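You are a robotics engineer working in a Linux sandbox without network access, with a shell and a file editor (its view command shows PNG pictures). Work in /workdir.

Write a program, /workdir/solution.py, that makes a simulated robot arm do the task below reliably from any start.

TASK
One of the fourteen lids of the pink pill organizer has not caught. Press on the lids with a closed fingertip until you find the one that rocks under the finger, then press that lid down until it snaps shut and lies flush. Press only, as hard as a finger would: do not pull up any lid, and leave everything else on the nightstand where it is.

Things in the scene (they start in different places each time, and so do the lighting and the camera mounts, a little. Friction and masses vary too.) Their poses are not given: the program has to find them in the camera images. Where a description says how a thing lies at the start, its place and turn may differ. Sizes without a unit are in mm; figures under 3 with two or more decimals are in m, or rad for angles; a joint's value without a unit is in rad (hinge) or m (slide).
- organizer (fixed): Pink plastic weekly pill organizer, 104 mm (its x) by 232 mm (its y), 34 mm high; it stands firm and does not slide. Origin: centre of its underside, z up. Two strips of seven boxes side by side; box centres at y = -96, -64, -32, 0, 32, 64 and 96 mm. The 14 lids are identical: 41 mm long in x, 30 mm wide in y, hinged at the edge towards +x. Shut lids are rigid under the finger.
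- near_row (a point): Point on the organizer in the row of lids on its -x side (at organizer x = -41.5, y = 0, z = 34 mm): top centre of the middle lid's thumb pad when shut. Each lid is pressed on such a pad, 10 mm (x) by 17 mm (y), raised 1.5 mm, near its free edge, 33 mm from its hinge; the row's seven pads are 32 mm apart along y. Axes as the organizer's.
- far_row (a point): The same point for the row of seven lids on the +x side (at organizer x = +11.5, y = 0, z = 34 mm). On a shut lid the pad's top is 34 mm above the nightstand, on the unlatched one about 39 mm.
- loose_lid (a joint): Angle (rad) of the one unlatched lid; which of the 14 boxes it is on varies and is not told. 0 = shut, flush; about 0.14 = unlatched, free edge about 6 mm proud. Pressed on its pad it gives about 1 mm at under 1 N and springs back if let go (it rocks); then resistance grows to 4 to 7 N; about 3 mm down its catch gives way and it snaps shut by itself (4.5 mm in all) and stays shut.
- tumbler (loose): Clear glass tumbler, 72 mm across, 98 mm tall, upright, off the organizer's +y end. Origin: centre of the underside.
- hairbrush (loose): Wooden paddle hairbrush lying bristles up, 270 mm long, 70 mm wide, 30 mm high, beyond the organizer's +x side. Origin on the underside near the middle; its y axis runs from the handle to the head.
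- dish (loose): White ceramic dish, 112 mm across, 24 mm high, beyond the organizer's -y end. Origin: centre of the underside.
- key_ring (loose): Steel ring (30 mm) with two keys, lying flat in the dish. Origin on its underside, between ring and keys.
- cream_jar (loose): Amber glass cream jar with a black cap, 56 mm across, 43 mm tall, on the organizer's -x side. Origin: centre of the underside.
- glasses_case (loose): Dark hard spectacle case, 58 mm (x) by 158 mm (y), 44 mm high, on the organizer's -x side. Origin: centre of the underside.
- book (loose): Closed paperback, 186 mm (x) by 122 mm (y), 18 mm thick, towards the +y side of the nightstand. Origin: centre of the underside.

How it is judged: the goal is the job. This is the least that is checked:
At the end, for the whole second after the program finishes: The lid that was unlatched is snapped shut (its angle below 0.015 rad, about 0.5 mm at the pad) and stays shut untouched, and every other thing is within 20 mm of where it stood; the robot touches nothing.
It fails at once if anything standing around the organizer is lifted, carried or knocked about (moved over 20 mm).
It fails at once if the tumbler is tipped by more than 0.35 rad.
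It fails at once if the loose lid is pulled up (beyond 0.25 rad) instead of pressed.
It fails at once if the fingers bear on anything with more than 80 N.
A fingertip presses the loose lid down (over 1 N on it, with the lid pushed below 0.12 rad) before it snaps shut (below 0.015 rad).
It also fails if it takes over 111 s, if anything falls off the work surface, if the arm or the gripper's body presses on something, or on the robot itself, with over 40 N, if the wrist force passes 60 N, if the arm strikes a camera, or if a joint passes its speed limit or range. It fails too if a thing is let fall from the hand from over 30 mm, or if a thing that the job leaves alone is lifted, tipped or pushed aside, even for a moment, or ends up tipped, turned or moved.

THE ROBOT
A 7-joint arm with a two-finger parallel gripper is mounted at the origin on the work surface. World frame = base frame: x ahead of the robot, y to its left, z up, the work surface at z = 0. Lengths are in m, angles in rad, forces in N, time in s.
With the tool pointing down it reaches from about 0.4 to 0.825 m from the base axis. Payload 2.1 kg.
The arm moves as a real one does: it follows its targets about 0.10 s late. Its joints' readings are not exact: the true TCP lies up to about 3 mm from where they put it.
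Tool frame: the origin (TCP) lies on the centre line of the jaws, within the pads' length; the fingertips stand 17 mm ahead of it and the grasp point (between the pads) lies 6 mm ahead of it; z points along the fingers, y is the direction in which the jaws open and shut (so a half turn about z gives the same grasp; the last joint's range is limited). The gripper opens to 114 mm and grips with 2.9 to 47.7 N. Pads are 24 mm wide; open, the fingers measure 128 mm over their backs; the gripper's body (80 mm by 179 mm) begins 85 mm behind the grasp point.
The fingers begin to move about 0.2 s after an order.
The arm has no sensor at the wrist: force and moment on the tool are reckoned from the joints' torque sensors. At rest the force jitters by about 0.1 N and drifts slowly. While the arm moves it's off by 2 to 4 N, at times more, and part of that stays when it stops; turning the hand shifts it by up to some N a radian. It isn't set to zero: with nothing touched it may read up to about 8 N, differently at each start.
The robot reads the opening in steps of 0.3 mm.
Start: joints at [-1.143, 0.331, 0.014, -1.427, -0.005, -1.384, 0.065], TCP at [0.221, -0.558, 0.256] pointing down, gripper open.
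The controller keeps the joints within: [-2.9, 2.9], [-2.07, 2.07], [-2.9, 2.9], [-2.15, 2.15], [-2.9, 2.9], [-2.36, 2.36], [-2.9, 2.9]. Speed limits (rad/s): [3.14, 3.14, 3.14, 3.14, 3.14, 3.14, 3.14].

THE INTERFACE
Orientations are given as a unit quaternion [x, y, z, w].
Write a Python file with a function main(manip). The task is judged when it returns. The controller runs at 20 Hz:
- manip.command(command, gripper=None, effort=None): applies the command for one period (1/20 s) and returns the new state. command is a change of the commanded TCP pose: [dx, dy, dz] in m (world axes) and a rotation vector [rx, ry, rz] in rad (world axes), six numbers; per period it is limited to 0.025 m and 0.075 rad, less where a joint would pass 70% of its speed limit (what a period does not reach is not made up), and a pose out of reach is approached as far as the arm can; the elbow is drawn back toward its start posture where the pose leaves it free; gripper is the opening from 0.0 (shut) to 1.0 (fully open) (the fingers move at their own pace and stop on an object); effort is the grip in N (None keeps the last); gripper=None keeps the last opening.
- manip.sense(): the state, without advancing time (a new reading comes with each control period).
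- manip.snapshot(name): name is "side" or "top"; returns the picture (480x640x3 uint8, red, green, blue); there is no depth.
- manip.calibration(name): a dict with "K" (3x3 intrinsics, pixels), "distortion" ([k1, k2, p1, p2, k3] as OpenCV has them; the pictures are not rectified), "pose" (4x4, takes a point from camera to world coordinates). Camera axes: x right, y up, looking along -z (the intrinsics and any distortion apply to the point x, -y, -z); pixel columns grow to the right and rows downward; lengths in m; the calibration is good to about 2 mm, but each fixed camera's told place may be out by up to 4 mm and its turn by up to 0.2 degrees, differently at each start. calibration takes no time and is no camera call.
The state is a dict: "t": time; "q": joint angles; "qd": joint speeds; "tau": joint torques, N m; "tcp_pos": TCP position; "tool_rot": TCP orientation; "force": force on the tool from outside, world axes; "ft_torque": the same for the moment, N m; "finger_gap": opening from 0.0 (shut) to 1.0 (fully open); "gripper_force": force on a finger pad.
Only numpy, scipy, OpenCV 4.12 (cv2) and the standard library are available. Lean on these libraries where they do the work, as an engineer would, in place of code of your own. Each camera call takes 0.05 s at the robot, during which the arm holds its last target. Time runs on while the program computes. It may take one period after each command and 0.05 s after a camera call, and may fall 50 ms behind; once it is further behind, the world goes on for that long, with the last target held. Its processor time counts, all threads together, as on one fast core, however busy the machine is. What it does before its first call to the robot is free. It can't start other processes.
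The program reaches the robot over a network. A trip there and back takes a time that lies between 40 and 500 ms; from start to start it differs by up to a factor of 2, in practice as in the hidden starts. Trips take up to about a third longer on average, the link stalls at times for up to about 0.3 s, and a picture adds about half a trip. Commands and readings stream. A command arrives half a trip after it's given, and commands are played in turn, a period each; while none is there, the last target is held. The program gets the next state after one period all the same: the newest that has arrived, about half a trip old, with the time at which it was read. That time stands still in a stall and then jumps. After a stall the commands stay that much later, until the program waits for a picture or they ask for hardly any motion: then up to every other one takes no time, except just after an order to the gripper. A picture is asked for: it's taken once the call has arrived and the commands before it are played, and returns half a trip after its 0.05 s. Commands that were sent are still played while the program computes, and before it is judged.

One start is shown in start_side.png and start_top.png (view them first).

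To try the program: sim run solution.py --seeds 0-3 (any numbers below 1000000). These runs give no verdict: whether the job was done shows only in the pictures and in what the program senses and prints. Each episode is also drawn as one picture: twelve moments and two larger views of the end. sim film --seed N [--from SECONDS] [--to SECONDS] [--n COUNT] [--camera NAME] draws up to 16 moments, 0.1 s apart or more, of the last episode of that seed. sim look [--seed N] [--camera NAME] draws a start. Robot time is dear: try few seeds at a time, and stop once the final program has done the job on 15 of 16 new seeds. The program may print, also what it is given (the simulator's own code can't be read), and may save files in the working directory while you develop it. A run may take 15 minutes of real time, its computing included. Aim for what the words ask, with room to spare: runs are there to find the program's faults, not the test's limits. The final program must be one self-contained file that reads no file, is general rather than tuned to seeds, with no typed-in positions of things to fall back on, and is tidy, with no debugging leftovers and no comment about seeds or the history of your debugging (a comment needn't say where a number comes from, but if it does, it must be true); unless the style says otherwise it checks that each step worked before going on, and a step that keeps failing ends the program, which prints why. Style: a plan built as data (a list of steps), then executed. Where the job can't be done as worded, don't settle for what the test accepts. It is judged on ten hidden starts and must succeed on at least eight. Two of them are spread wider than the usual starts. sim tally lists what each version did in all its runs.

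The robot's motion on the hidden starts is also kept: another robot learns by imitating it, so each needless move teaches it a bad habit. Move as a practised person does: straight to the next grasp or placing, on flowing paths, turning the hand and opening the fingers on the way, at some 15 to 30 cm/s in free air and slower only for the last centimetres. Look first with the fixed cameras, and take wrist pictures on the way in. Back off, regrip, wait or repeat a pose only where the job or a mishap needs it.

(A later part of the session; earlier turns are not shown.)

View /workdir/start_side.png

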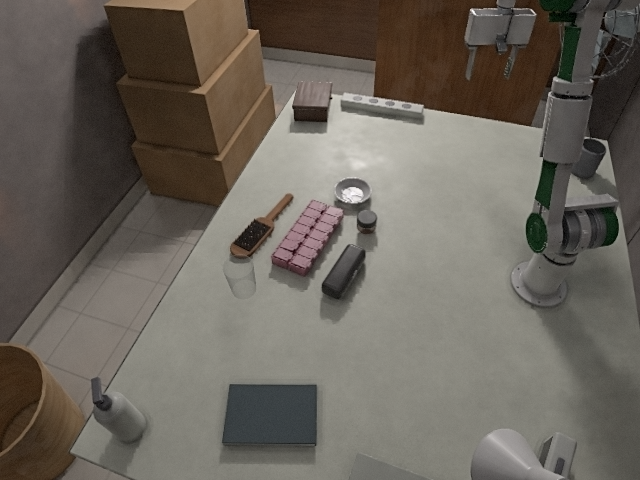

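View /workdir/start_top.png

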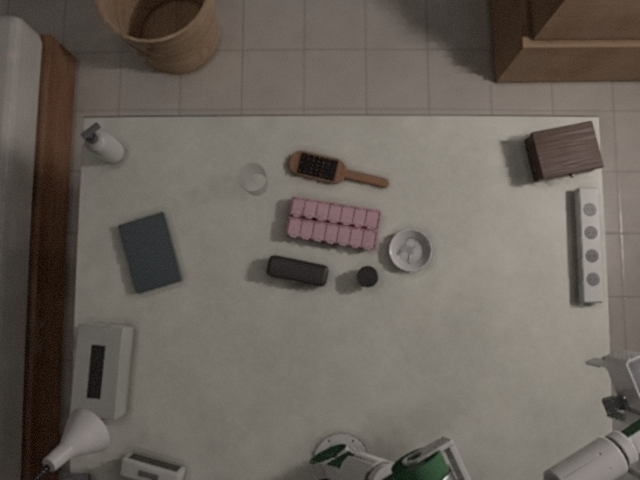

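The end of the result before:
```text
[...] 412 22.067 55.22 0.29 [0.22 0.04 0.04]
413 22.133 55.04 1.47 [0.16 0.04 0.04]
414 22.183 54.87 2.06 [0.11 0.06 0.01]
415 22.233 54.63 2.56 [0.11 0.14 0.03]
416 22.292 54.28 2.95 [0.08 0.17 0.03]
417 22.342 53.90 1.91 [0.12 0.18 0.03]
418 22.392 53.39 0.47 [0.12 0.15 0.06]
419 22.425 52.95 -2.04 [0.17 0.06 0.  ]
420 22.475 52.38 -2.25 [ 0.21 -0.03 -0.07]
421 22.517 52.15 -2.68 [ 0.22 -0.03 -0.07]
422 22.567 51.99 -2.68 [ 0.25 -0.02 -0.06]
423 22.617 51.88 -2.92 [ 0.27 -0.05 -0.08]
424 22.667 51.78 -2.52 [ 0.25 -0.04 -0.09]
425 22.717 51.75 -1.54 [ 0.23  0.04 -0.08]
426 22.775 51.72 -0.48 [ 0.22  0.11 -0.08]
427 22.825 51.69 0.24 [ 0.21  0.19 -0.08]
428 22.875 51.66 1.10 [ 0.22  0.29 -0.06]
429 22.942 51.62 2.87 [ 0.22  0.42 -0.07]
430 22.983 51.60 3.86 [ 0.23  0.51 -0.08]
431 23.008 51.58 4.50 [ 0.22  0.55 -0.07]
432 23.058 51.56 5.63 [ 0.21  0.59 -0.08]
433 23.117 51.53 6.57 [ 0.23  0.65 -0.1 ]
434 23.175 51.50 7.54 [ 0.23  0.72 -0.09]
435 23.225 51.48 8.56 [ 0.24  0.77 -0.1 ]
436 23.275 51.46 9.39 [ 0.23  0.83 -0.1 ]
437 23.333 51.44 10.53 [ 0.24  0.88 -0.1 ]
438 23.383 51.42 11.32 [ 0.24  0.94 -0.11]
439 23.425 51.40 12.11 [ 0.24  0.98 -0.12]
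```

```bash
cd /workdir; cat > solution.py <<'E'
"""Find the unlatched lid of the pill organizer and press it shut.

The fixed cameras give the organizer's pose and rank the lids by how raised
they look. The closed fingertips press the lids in that order until one gives
way and snaps; a last picture confirms that it lies flush.
"""
from dataclasses import dataclass

import cv2
import numpy as np
from scipy.spatial.transform import Rotation

# Organizer, in its own frame (m, rad)
HALF_SIZE = (0.052, 0.116)
PAD_X = (-0.0415, 0.0115)
PITCH = 0.032
PAD_Y = PITCH * np.arange(-3, 4)
PAD_Z = 0.034
LID_Z = 0.0325
LID_LENGTH, LID_WIDTH = 0.041, 0.030
PAD_TO_HINGE = 0.033
LOOSE_ANGLE = 0.14
LIDS = [(row, col) for row in range(len(PAD_X)) for col in range(len(PAD_Y))]

# Vision
PIXEL = 0.001                   # scale of the rectified pictures
MIN_PINK_COVER = 0.6
MIN_SEAM_MATCH = 0.5
CLEAR_GAP = 0.10                # gap contrast from which a lid plainly looks raised

# Arm
PERIOD = 0.05
START_TARGET = (0.221, -0.558, 0.256)   # the controller's first target; the arm rests a few mm off it
INNER_RADIUS = 0.50             # long moves bow out to this distance from the base
TRAVEL_SPEED, TRAVEL_ACCEL = 0.28, 0.6
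EASE_TIME = 0.18                # time constant of the last centimetres of a move
GRIP = 20.0

# Pressing; heights are those of the TCP
SHUT_Z = PAD_Z + 0.017          # fingertips on a shut pad
HOVER = 0.0105                  # above a shut pad: clears the loose lid and the arm's error
OVERTRAVEL = 0.006              # below a shut pad: the lid has been missed
HOP, CLEAR = 0.025, 0.10        # lift between lids, and out of the side camera's way
TOUCH_SPEED, PRESS_SPEED = 0.0035, 0.0018
AIM_TOLERANCE = 0.005
LOAD_FORCE = 2.5                # the finger is bearing on something
SOLID_RISE, SOLID_TRAVEL = 3.0, 0.0002  # this much more force within this travel is a rigid stop
MAX_FORCE = 12.0
SNAP_DROP = 2.5                 # fall in force when the catch gives way

TRIES = 3
DEADLINE = 98.0                 # no press is begun later than this


class StepFailed(Exception):
    """A step did not do its job."""


# ---------------------------------------------------------------- vision

def offset(pose, dx, dy):
    """The planar pose (x, y, yaw) moved along its own axes."""
    c, s = np.cos(pose[2]), np.sin(pose[2])
    return pose + [c * dx - s * dy, s * dx + c * dy, 0.0]


def grid(half, step=PIXEL):
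    """x and y of the pixels of a rectified picture with the given half sizes."""
    nx, ny = np.round(np.divide(half, step)).astype(int)
    return np.meshgrid(np.arange(-nx, nx + 1) * step, np.arange(-ny, ny + 1) * step)


class View:
    """One picture with its calibration."""

    def __init__(self, image, calibration):
        self.image = image.astype(np.float32)
        self.K = np.asarray(calibration["K"])
        self.distortion = np.asarray(calibration["distortion"])
        pose = np.asarray(calibration["pose"])
        self.axes = pose[:3, :3] @ np.diag([1.0, -1.0, -1.0])
        self.eye = pose[:3, 3]

    def rectify(self, pose, half, step=PIXEL):
        """The plane of the lids around a planar pose: columns along its x, rows along its y."""
        x, y = grid(half, step)
        turn = Rotation.from_euler("z", pose[2]).as_matrix()
        corner = np.r_[offset(pose, x[0, 0], y[0, 0])[:2], LID_Z]
        to_ray = self.axes.T @ np.c_[turn[:, :2] * step, corner - self.eye]
        maps = cv2.initUndistortRectifyMap(self.K, self.distortion, np.linalg.inv(to_ray),
                                           np.eye(3), x.shape[::-1], cv2.CV_32FC1)
        return np.maximum(cv2.remap(self.image, *maps, cv2.INTER_CUBIC), 1.0)


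def find_pink_box(view):
    """Rough pose of the organizer: the rectangle in front of the robot that covers most pink."""
    centre, half, step = np.array([0.55, 0.0, 0.0]), (0.4, 0.6), 0.004
    colour = np.log(cv2.GaussianBlur(view.rectify(centre, half, step), (0, 0), 1.0) + 20.0)
    red, green, blue = cv2.split(colour - np.median(colour, axis=(0, 1)))
    pink = np.clip((red - green + 3.0 * np.minimum(blue - green, 0.0)) / 0.15, 0.0, 1.0) * (green > -0.6)
    x, y = grid((0.14, 0.14), step)
    fits = []
    for yaw in np.radians(np.arange(-90, 90, 3)):
        c, s = np.cos(yaw), np.sin(yaw)
        box = (abs(c * x + s * y) < HALF_SIZE[0]) & (abs(c * y - s * x) < HALF_SIZE[1])
        covered = cv2.filter2D(pink, -1, box / box.sum(), borderType=cv2.BORDER_CONSTANT)
        _, cover, _, at = cv2.minMaxLoc(covered)
        fits.append((cover, *(centre[:2] - half + np.multiply(at, step)), yaw))
    cover, *pose = max(fits)
    if cover < MIN_PINK_COVER:
        raise StepFailed("no pink organizer in the top picture")
    if np.cos(pose[2] - np.arctan2(pose[1], pose[0])) < 0.0:
        pose[2] -= np.copysign(np.pi, pose[2])      # the near row faces the robot
    return np.array(pose)


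def fit_seams(view, pose):
    """Refine a pose by matching the dark seams between the lids."""
    half, margin = np.array([0.044, 0.100]), 0.015
    x, y = grid(half)
    to_seam, in_gutter = abs(y % PITCH - PITCH / 2), abs(x) < 0.0025
    pattern = np.max([0.5 * (to_seam < 0.0015), 0.3 * in_gutter, in_gutter & (to_seam < 0.0065)], axis=0)
    pattern = cv2.GaussianBlur(pattern.astype(np.float32), (0, 0), 1.3)
    fits = []
    for turn in np.radians(np.arange(-7.0, 7.1, 0.5)):
        turned = pose + [0.0, 0.0, turn]
        red = cv2.GaussianBlur(view.rectify(turned, half + margin)[..., 0], (0, 0), 0.7)
        seams = 1.0 - red / cv2.morphologyEx(red, cv2.MORPH_CLOSE, np.ones((11, 11)))
        _, match, _, at = cv2.minMaxLoc(cv2.matchTemplate(seams, pattern, cv2.TM_CCOEFF_NORMED))
        fits.append((match, *offset(turned, *(np.multiply(at, PIXEL) - margin))))
    match, *pose = max(fits)
    if match < MIN_SEAM_MATCH:
        raise StepFailed("the seams between the lids cannot be made out")
    return np.array(pose)


def lid_patch(view, pose, lid):
    """A lid with its surroundings, centred on its pad, in units of the lid's own brightness."""
    half = (0.036, 0.024)
    x, y = grid(half)
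    red = view.rectify(offset(pose, PAD_X[lid[0]], PAD_Y[lid[1]]), half)[..., 0]
    return np.minimum(red / np.median(red[(x > 0.0) & (x < 0.028) & (abs(y) < 0.010)]), 1.0), x, y


class GapGauge:
    """Measures the dark gap that a raised lid opens towards the camera, against its shut fellows."""

    def __init__(self, view, pose):
        self.pose = pose
        patches = {lid: lid_patch(view, pose, lid)[0] for lid in LIDS}
        self.shut_look = {lid: self._shut_look(view, patches, lid) for lid in LIDS}

    def _shut_look(self, view, patches, lid):
        """The median lid of the row; at the organizer's ends, the end of the other row."""
        row, col = lid
        _, _, y = lid_patch(view, self.pose, lid)
        look = np.median([patches[row, other] for other in range(len(PAD_Y))], axis=0)
        at_end = abs(PAD_Y[col] + y) > PAD_Y[-1] + 0.010
        return np.where(at_end, patches[1 - row, col], look)

    def contrast(self, view, lid):
        patch, x, y = lid_patch(view, self.pose, lid)
        pad = offset(self.pose, PAD_X[lid[0]], PAD_Y[lid[1]])
        sight = Rotation.from_euler("z", -pad[2]).apply(view.eye - [pad[0], pad[1], LID_Z])
        rise = LOOSE_ANGLE * np.maximum(PAD_TO_HINGE - x, 0.0)

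        def outline(height):
            from_hinge = PAD_TO_HINGE - (x + height * sight[0] / sight[2])
            across = abs(y + height * sight[1] / sight[2])
            inside = np.min([from_hinge, LID_LENGTH - from_hinge, LID_WIDTH / 2 - across], axis=0)
            return np.clip(0.5 + inside / (2 * PIXEL), 0.0, 1.0)

        expected = outline(rise) - outline(0.0)
        return float(np.sum((patch - self.shut_look[lid]) * expected) / np.sum(abs(expected)))
E
cat > tv.py <<'E'
import pickle,glob,time
from solution import *
for f in sorted(glob.glob('d/s*.pkl')):
    d=pickle.load(open(f,'rb')); t0=time.process_time()
    T,S=[View(d[n][0],d['c'+n]) for n in('top','side')]
    p1=fit_seams(T,find_pink_box(T)); p2=fit_seams(S,p1); g=GapGauge(S,p2)
    sc={l:g.contrast(S,l) for l in LIDS}; o=sorted(sc,key=sc.get,reverse=True)
    print(f,p1.round(3),((p2-p1)*[1e3,1e3,57.3]).round(1),o[0],np.round([sc[l] for l in o[:3]],3),o[1],round(time.process_time()-t0,2))
E
python tv.py
```

```text
d/s000.pkl [ 0.654 -0.068 -0.646] [-2.2  5.4  0. ] (0, 6) [0.2   0.031 0.02 ] (1, 0) 0.58
d/s001.pkl [0.598 0.116 0.654] [ 1.4 -5.2 -0.5] (1, 3) [0.181 0.122 0.018] (0, 0) 0.53
d/s002.pkl [ 0.501 -0.045  0.148] [ 2.   0.3 -0.5] (1, 5) [0.227 0.032 0.023] (0, 0) 0.59
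d/s003.pkl [0.539 0.06  0.358] [4.  3.6 0. ] (1, 3) [0.214 0.053 0.021] (0, 0) 0.41
d/s004.pkl [ 0.6   -0.148  0.279] [1.  0.3 0. ] (0, 1) [0.164 0.157 0.07 ] (0, 0) 0.4
d/s005.pkl [ 0.537  0.083 -0.148] [2.1 0.7 0. ] (1, 4) [0.265 0.045 0.03 ] (0, 0) 0.4
d/s006.pkl [ 0.546 -0.116 -0.41 ] [-0.5  1.3 -0.5] (1, 5) [0.157 0.02  0.018] (1, 0) 0.49
d/s007.pkl [0.535 0.014 0.14 ] [2.7 2.4 0. ] (0, 5) [0.201 0.086 0.021] (1, 0) 0.45
d/s008.pkl [0.529 0.235 0.183] [ 0.6 -2.9  0.5] (0, 2) [0.232 0.049 0.023] (1, 0) 0.4
d/s009.pkl [ 0.61  -0.176 -0.175] [-4.5  8.9  0. ] (0, 2) [0.159 0.041 0.02 ] (1, 0) 0.43
d/s010.pkl [ 0.525 -0.005 -0.297] [5.7 1.4 0. ] (1, 1) [0.178 0.01  0.008] (0, 6) 0.42
d/s011.pkl [0.533 0.175 0.061] [10.  -0.4  0. ] (1, 4) [0.2   0.045 0.025] (0, 0) 0.41
d/s012.pkl [0.519 0.168 0.253] [ 2.2 -4.6  0. ] (1, 1) [0.187 0.047 0.015] (0, 2) 0.41
d/s013.pkl [ 0.498  0.147 -0.288] [-7.4 -4.1  0.5] (0, 3) [0.229 0.022 0.015] (1, 0) 0.4
d/s014.pkl [ 0.669  0.001 -0.524] [ 2.4 -3.8 -0.5] (1, 2) [0.218 0.028 0.022] (1, 0) 0.41
d/s015.pkl [0.515 0.009 0.358] [0. 0. 0.] (0, 2) [0.196 0.041 0.03 ] (0, 4) 0.47
d/s016.pkl [ 0.518 -0.06  -0.271] [6.3 0.4 0.5] (0, 6) [0.168 0.021 0.009] (1, 0) 0.45
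d/s017.pkl [ 0.511 -0.025 -0.044] [ 4.8 -5.2  0. ] (1, 0) [0.204 0.02  0.011] (1, 3) 0.4
d/s018.pkl [ 0.542  0.02  -0.07 ] [-0.8  3.1  0.5] (0, 1) [0.209 0.026 0.023] (0, 3) 0.41
d/s019.pkl [ 0.615  0.012 -0.916] [ 2.9 -5.4  0. ] (1, 1) [0.184 0.014 0.009] (1, 5) 0.41
d/s020.pkl [ 0.538 -0.041 -0.393] [3.4 2.9 0. ] (0, 6) [0.218 0.049 0.025] (1, 0) 0.39
d/s021.pkl [0.474 0.001 0.157] [-8.6 -3.4  0. ] (1, 6) [0.21  0.057 0.012] (1, 0) 0.4
d/s022.pkl [ 0.496 -0.153 -0.428] [ 1.8 -0.8  0. ] (1, 2) [0.161 0.01  0.006] (0, 1) 0.4
d/s023.pkl [ 0.636  0.081 -0.663] [-2.6  3.2  0.5] (0, 1) [0.197 0.019 0.014] (1, 2) 0.4
```

```bash
cd /workdir; python - <<'E'
s=open('solution.py').read()
s=s[:s.index('def lid_patch')]
s=s.replace("SOLID_RISE, SOLID_TRAVEL = 3.0,","SOLID_RISE, SOLID_TRAVEL = 3.5,").replace("OVERTRAVEL = 0.006","OVERTRAVEL = 0.008")
s=s.replace("HOP, CLEAR = 0.025, 0.10        # lift between lids, and out of the side camera's way","HOP = 0.02                      # least arch of a move from lid to lid\nCLEAR = 0.10                    # lift that frees the side camera's view")
s=s.replace("from dataclasses import dataclass\n","from typing import Callable, NamedTuple\n")
s+='''class GapGauge:
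    """Measures the dark gap that a raised lid opens towards a camera, against its shut fellows."""

    HALF = (0.036, 0.024)

    def __init__(self, view, pose):
        self.pads = {lid: offset(pose, PAD_X[lid[0]], PAD_Y[lid[1]]) for lid in LIDS}
        self.x, self.y = grid(self.HALF)
        patches = {lid: self._patch(view, lid) for lid in LIDS}
        self.shut_look, self.change = {}, {}
        for row, col in LIDS:
            pad = self.pads[row, col]
            sight = Rotation.from_euler("z", -pad[2]).apply(view.eye - [pad[0], pad[1], LID_Z])
            at_end = abs(PAD_Y[col] + self.y) > PAD_Y[-1] + 0.010
            typical = np.median([patches[row, other] for other in range(len(PAD_Y))], axis=0)
            self.shut_look[row, col] = np.where(at_end, patches[1 - row, col], typical)
            change = self._outline(sight, LOOSE_ANGLE) - self._outline(sight, 0.0)
            change[at_end & (self.y * sight[1] < 0.0)] = 0.0    # background behind the far end
            self.change[row, col] = change / abs(change).sum()

    def _patch(self, view, lid):
        """A lid with its surroundings, centred on its pad, in units of the lid's own brightness."""
        red = view.rectify(self.pads[lid], self.HALF)[..., 0]
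        on_lid = (self.x > 0.0) & (self.x < 0.028) & (abs(self.y) < 0.010)
        return np.minimum(red / np.median(red[on_lid]), 1.0)

    def _outline(self, sight, angle):
        """The pixels of a patch that the lid covers at the given angle, seen along `sight`."""
        height = angle * np.maximum(PAD_TO_HINGE - self.x, 0.0)
        along = PAD_TO_HINGE - self.x + height * sight[0] / -sight[2]
        across = abs(self.y + height * sight[1] / sight[2])
        inside = np.min([along, LID_LENGTH - along, LID_WIDTH / 2 - across], axis=0)
        return np.clip(0.5 + inside / (2 * PIXEL), 0.0, 1.0)

    def contrast(self, view, lid):
        """About 0 for a shut lid, about 0.2 for an unlatched one."""
        return float(np.sum((self._patch(view, lid) - self.shut_look[lid]) * self.change[lid]))


# ---------------------------------------------------------------- motion and touch

class Arm:
    """Streams commands with the tool pointing down and the fingers closed, and tracks the target."""

    def __init__(self, manip):
        self.manip = manip
        self.state = manip.sense()
        self.target = np.array(START_TARGET)
        tool_x = Rotation.from_quat(self.state["tool_rot"]).apply([1.0, 0.0, 0.0])
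        self.yaw = np.arctan2(tool_x[1], tool_x[0])

    def step(self, target, yaw):
        command = np.r_[target - self.target, 0.0, 0.0, yaw - self.yaw]
        self.state = self.manip.command(command, gripper=0.0, effort=GRIP)
        self.target, self.yaw = target, yaw

    def glide(self, via, goal, yaw, end_speed):
        """Follow the Bezier curve with the control points `via`, turning the hand on the way."""
        points = np.array([self.target, *via, goal])
        curve = BPoly(points[:, None, :], [0.0, 1.0])(np.linspace(0.0, 1.0, 400))
        arc = np.r_[0.0, np.cumsum(np.linalg.norm(np.diff(curve, axis=0), axis=1))]
        first_yaw, done, speed = self.yaw, 0.0, 0.0
        while done < arc[-1]:
            left = arc[-1] - done
            speed = min(speed + TRAVEL_ACCEL * PERIOD, TRAVEL_SPEED,
                        end_speed + min(np.sqrt(2 * TRAVEL_ACCEL * left), left / EASE_TIME))
            done = min(done + speed * PERIOD, arc[-1])
            share = min(done / (0.9 * arc[-1]), 1.0)
            self.step(np.array([np.interp(done, arc, axis) for axis in curve.T]),
                      first_yaw + (yaw - first_yaw) * share ** 2 * (3.0 - 2.0 * share))

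    def swoop(self, goal, yaw):
        """One flowing move that comes down vertically on the goal at touching speed."""
        start, up = self.target, np.array([0.0, 0.0, 1.0])
        distance = np.linalg.norm(goal[:2] - start[:2])
        if start[2] < SHUT_Z + CLEAR / 2:
            arch = (HOP + 0.2 * distance) * up
            via = [start + arch, goal + arch]
        elif distance < 0.25:
            via = [np.r_[goal[:2], start[2]]]
        else:
            middle = (start[:2] + goal[:2]) / 2
            middle *= max(1.0, INNER_RADIUS / np.linalg.norm(middle))
            via = [np.r_[middle, start[2]], np.r_[goal[:2], start[2]], goal + 0.06 * up]
        self.glide(via, goal, yaw, TOUCH_SPEED)

    def rise(self, z):
        self.glide([], np.r_[self.target[:2], z], self.yaw, 0.02)

    def press(self):
        """Sink until the fingertips meet a rigid stop; returns the heights and forces on the way."""
        heights, forces = [], []
        speed, stale = TOUCH_SPEED, 0
        while self.target[2] > SHUT_Z - OVERTRAVEL:
            seen = self.state["t"]
            sink = speed * PERIOD if stale < 2 else 0.0     # never press on without readings
            self.step(self.target - [0.0, 0.0, sink], self.yaw)
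            stale = stale + 1 if self.state["t"] == seen else 0
            position = self.state["tcp_pos"]
            if stale or position[2] > SHUT_Z + HOVER:
                continue
            if np.linalg.norm(position[:2] - self.target[:2]) > AIM_TOLERANCE:
                raise StepFailed("the fingertips are not over the pad")
            heights.append(position[2])
            forces.append(self.state["force"][2])
            z, f = np.array(heights), np.array(forces)
            if f[-1] - f[z < z[-1] + 0.0015].min() > LOAD_FORCE:
                speed = PRESS_SPEED
            solid = f[-1] - f[z < z[-1] + SOLID_TRAVEL].min() > SOLID_RISE
            if (solid and z[-1] < SHUT_Z + HOVER / 2) or f[-1] - np.median(f) > MAX_FORCE:
                return z, f
        raise StepFailed("the fingertips met no lid")


def catch_force(z, f):
    """Height of the hump in force that a lid makes by resisting and then giving way before the stop."""
    in_travel = np.flatnonzero((z > z[-1] + 0.001) & (z < z[-1] + 0.0045))
    if not len(in_travel):
        return 0.0
    peak = in_travel[f[in_travel].argmax()]
    before = f[:peak + 1][z[:peak + 1] < z[peak] + 0.003]
    return f[peak] - max(before.min(), f[peak:].min())


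# ---------------------------------------------------------------- the job

class Job:
    """What is known about the organizer, and the actions that the plan is made of."""

    def __init__(self, manip):
        self.manip = manip
        self.arm = Arm(manip)
        self.pose = self.gauge = None
        self.gaps = {}
        self.catches = {lid: [] for lid in LIDS}    # per press: did the lid give way?
        self.done = False

    def view(self, camera):
        return View(self.manip.snapshot(camera), self.manip.calibration(camera))

    def survey(self):
        """Find the organizer and how raised each lid looks."""
        top, side = self.view("top"), self.view("side")
        from_top = fit_seams(top, find_pink_box(top))
        from_side = fit_seams(side, from_top)
        self.pose = (from_top + from_side) / 2      # averages the errors of the two mounts
        self.gauge = GapGauge(side, from_side)
        self.gaps = {lid: self.gauge.contrast(side, lid) for lid in LIDS}

    def press(self, lid):
        """Press a lid on its pad as far as it goes, and note whether it gave way."""
        if self.arm.state["t"] > DEADLINE:
            raise StepFailed("out of time")
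        x, y, yaw = offset(self.pose, PAD_X[lid[0]], PAD_Y[lid[1]])
        self.arm.swoop(np.array([x, y, SHUT_Z + HOVER]), yaw)
        hump = catch_force(*self.arm.press())
        self.catches[lid].append(hump > SNAP_DROP)
        print(f"lid {lid}: " + (f"gave way and snapped at {hump:.1f} N" if hump > SNAP_DROP else "rigid"))

    def confirm(self, lid):
        """If this lid felt or looked like the loose one, lift the hand and see that it is shut."""
        catches = self.catches[lid]
        if not any(catches) and self.gaps[lid] < CLEAR_GAP:
            return
        self.arm.rise(SHUT_Z + CLEAR)
        gap = self.gauge.contrast(self.view("side"), lid)
        print(f"lid {lid}: gap contrast {self.gaps[lid]:.2f} before, {gap:.2f} now")
        looks_flush = gap < max(self.gaps[lid], CLEAR_GAP) / 2
        rigid_since_snap = any(catches) and not catches[-1]
        self.done = looks_flush or rigid_since_snap

    def let_go(self):
        if self.arm.target[2] < SHUT_Z + CLEAR / 2:
            self.arm.rise(SHUT_Z + CLEAR)


class Step(NamedTuple):
    name: str
    action: Callable
    args: tuple = ()


def plan_presses(job):
    """Most raised-looking lid first; those that plainly look raised get a second press if need be."""
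    ranked = sorted(LIDS, key=job.gaps.get, reverse=True)
    order = [lid for lid in ranked if job.gaps[lid] >= CLEAR_GAP] + ranked
    return [Step(f"{action.__name__} lid {lid}", action, (lid,))
            for lid in order for action in (job.press, job.confirm)]


def execute(job, plan):
    """Run the steps until the job is done; a step that keeps failing ends the run."""
    for step in plan:
        for _ in range(TRIES):
            try:
                step.action(*step.args)
                break
            except StepFailed as failure:
                print(f"{step.name}: {failure}")
        else:
            raise StepFailed(f"'{step.name}' failed {TRIES} times")
        if job.done:
            return


def main(manip):
    job = Job(manip)
    try:
        execute(job, [Step("survey", job.survey)])
        execute(job, plan_presses(job))
        print("Done: the loose lid is shut." if job.done else "Stopped: no lid was found to snap shut.")
    except StepFailed as failure:
        print(f"Stopped: {failure}.")
    job.let_go()
'''
s=s.replace("along = PAD_TO_HINGE - self.x + height * sight[0] / -sight[2]","along = PAD_TO_HINGE - (self.x + height * sight[0] / sight[2])")
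s=s.replace("from scipy.spatial","from scipy.interpolate import BPoly\nfrom scipy.spatial")
open('solution.py','w').write(s)
E
python tv.py
cat > mk.sh <<'E'
# logging copy of solution.py ; extra code from $1
cp solution.py dbg.py; cat >> dbg.py <<'F'

import pickle,time
_main=main
class Spy:
    def __init__(s,m): s.m=m; s.log=[]; s.pics=[]; s.c=np.array(START_TARGET)
    def __getattr__(s,k): return getattr(s.m,k)
    def command(s,c,**k):
        r=s.m.command(c,**k); s.c=s.c+c[:3]; s.log.append((s.c,r)); return r
    def snapshot(s,n):
        i=s.m.snapshot(n); s.pics.append((n,i,s.m.calibration(n))); return i
def main(m):
    s=Spy(m); _main(s); pickle.dump((s.log,s.pics),open('d/run_%d.pkl'%(time.time()*1000),'wb'))
F
[ -n "$1" ] && cat $1 >> dbg.py; true
E
sh mk.sh; sim run dbg.py --seeds 0,4,19 || sim run dbg.py --seeds 0-1
```

```text
d/s000.pkl [ 0.654 -0.068 -0.646] [-2.2  5.4  0. ] (0, 6) [0.2   0.02  0.012] (1, 1) 0.65
d/s001.pkl [0.598 0.116 0.654] [ 1.4 -5.2 -0.5] (1, 3) [0.181 0.018 0.012] (0, 6) 0.6
d/s002.pkl [ 0.501 -0.045  0.148] [ 2.   0.3 -0.5] (1, 5) [0.227 0.023 0.021] (0, 1) 0.62
d/s003.pkl [0.539 0.06  0.358] [4.  3.6 0. ] (1, 3) [0.214 0.056 0.036] (0, 0) 0.52
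d/s004.pkl [ 0.6   -0.148  0.279] [1.  0.3 0. ] (0, 1) [0.164 0.07  0.048] (0, 4) 0.42
d/s005.pkl [ 0.537  0.083 -0.148] [2.1 0.7 0. ] (1, 4) [0.265 0.03  0.017] (0, 1) 0.42
d/s006.pkl [ 0.546 -0.116 -0.41 ] [-0.5  1.3 -0.5] (1, 5) [0.157 0.021 0.018] (1, 0) 0.54
d/s007.pkl [0.535 0.014 0.14 ] [2.7 2.4 0. ] (0, 5) [0.201 0.021 0.012] (0, 2) 0.41
d/s008.pkl [0.529 0.235 0.183] [ 0.6 -2.9  0.5] (0, 2) [0.232 0.034 0.025] (1, 0) 0.47
d/s009.pkl [ 0.61  -0.176 -0.175] [-4.5  8.9  0. ] (0, 2) [0.159 0.02  0.011] (1, 4) 0.61
d/s010.pkl [ 0.525 -0.005 -0.297] [5.7 1.4 0. ] (1, 1) [0.178 0.016 0.01 ] (0, 0) 0.47
d/s011.pkl [0.533 0.175 0.061] [10.  -0.4  0. ] (1, 4) [0.2   0.025 0.021] (1, 1) 0.46
d/s012.pkl [0.519 0.168 0.253] [ 2.2 -4.6  0. ] (1, 1) [0.187 0.047 0.014] (0, 2) 0.57
d/s013.pkl [ 0.498  0.147 -0.288] [-7.4 -4.1  0.5] (0, 3) [0.229 0.015 0.014] (1, 2) 0.6
d/s014.pkl [ 0.669  0.001 -0.524] [ 2.4 -3.8 -0.5] (1, 2) [0.218 0.022 0.016] (0, 1) 0.58
d/s015.pkl [0.515 0.009 0.358] [0. 0. 0.] (0, 2) [0.196 0.041 0.03 ] (0, 4) 0.59
d/s016.pkl [ 0.518 -0.06  -0.271] [6.3 0.4 0.5] (0, 6) [0.168 0.009 0.008] (1, 1) 0.57
d/s017.pkl [ 0.511 -0.025 -0.044] [ 4.8 -5.2  0. ] (1, 0) [0.333 0.02  0.016] (1, 3) 0.56
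d/s018.pkl [ 0.542  0.02  -0.07 ] [-0.8  3.1  0.5] (0, 1) [0.209 0.026 0.023] (0, 3) 0.57
d/s019.pkl [ 0.615  0.012 -0.916] [ 2.9 -5.4  0. ] (1, 1) [0.184 0.014 0.012] (1, 5) 0.53
d/s020.pkl [ 0.538 -0.041 -0.393] [3.4 2.9 0. ] (0, 6) [0.218 0.025 0.015] (1, 4) 0.59
d/s021.pkl [0.474 0.001 0.157] [-8.6 -3.4  0. ] (1, 6) [0.21  0.012 0.011] (0, 4) 0.54
d/s022.pkl [ 0.496 -0.153 -0.428] [ 1.8 -0.8  0. ] (1, 2) [0.161 0.01  0.006] (0, 1) 0.62
d/s023.pkl [ 0.636  0.081 -0.663] [-2.6  3.2  0.5] (0, 1) [0.197 0.019 0.014] (1, 2) 0.58
seed 0: ran (11.42 s, 0.21 s of it while the program computed)
  peaks (forces smoothed over 0.04 s; joint_speed as a share of its limit): {'wrist_N': 5.59, 'joint_speed': 0.15}
  printed:
    lid (0, 6): gave way and snapped at 6.1 N
    lid (0, 6): gap contrast 0.20 before, 0.00 now
    Done: the loose lid is shut.
seed 4: ran (11.58 s, 0.24 s of it while the program computed)
  peaks (forces smoothed over 0.04 s; joint_speed as a share of its limit): {'wrist_N': 6.92, 'joint_speed': 0.2}
  printed:
    lid (0, 1): gave way and snapped at 6.6 N
    lid (0, 1): gap contrast 0.16 before, 0.03 now
    Done: the loose lid is shut.
seed 19: ran (11.62 s, 0.33 s of it while the program computed)
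  peaks (forces smoothed over 0.04 s; joint_speed as a share of its limit): {'wrist_N': 7.42, 'joint_speed': 0.2}
  printed:
    lid (1, 1): gave way and snapped at 5.0 N
    lid (1, 1): gap contrast 0.18 before, 0.02 now
    Done: the loose lid is shut.
seed 0 drawn, picture: /workdir/pics/film_28_0.png
seed 4 drawn, picture: /workdir/pics/film_28_4.png
seed 19 drawn, picture: /workdir/pics/film_28_19.png
3 run
```

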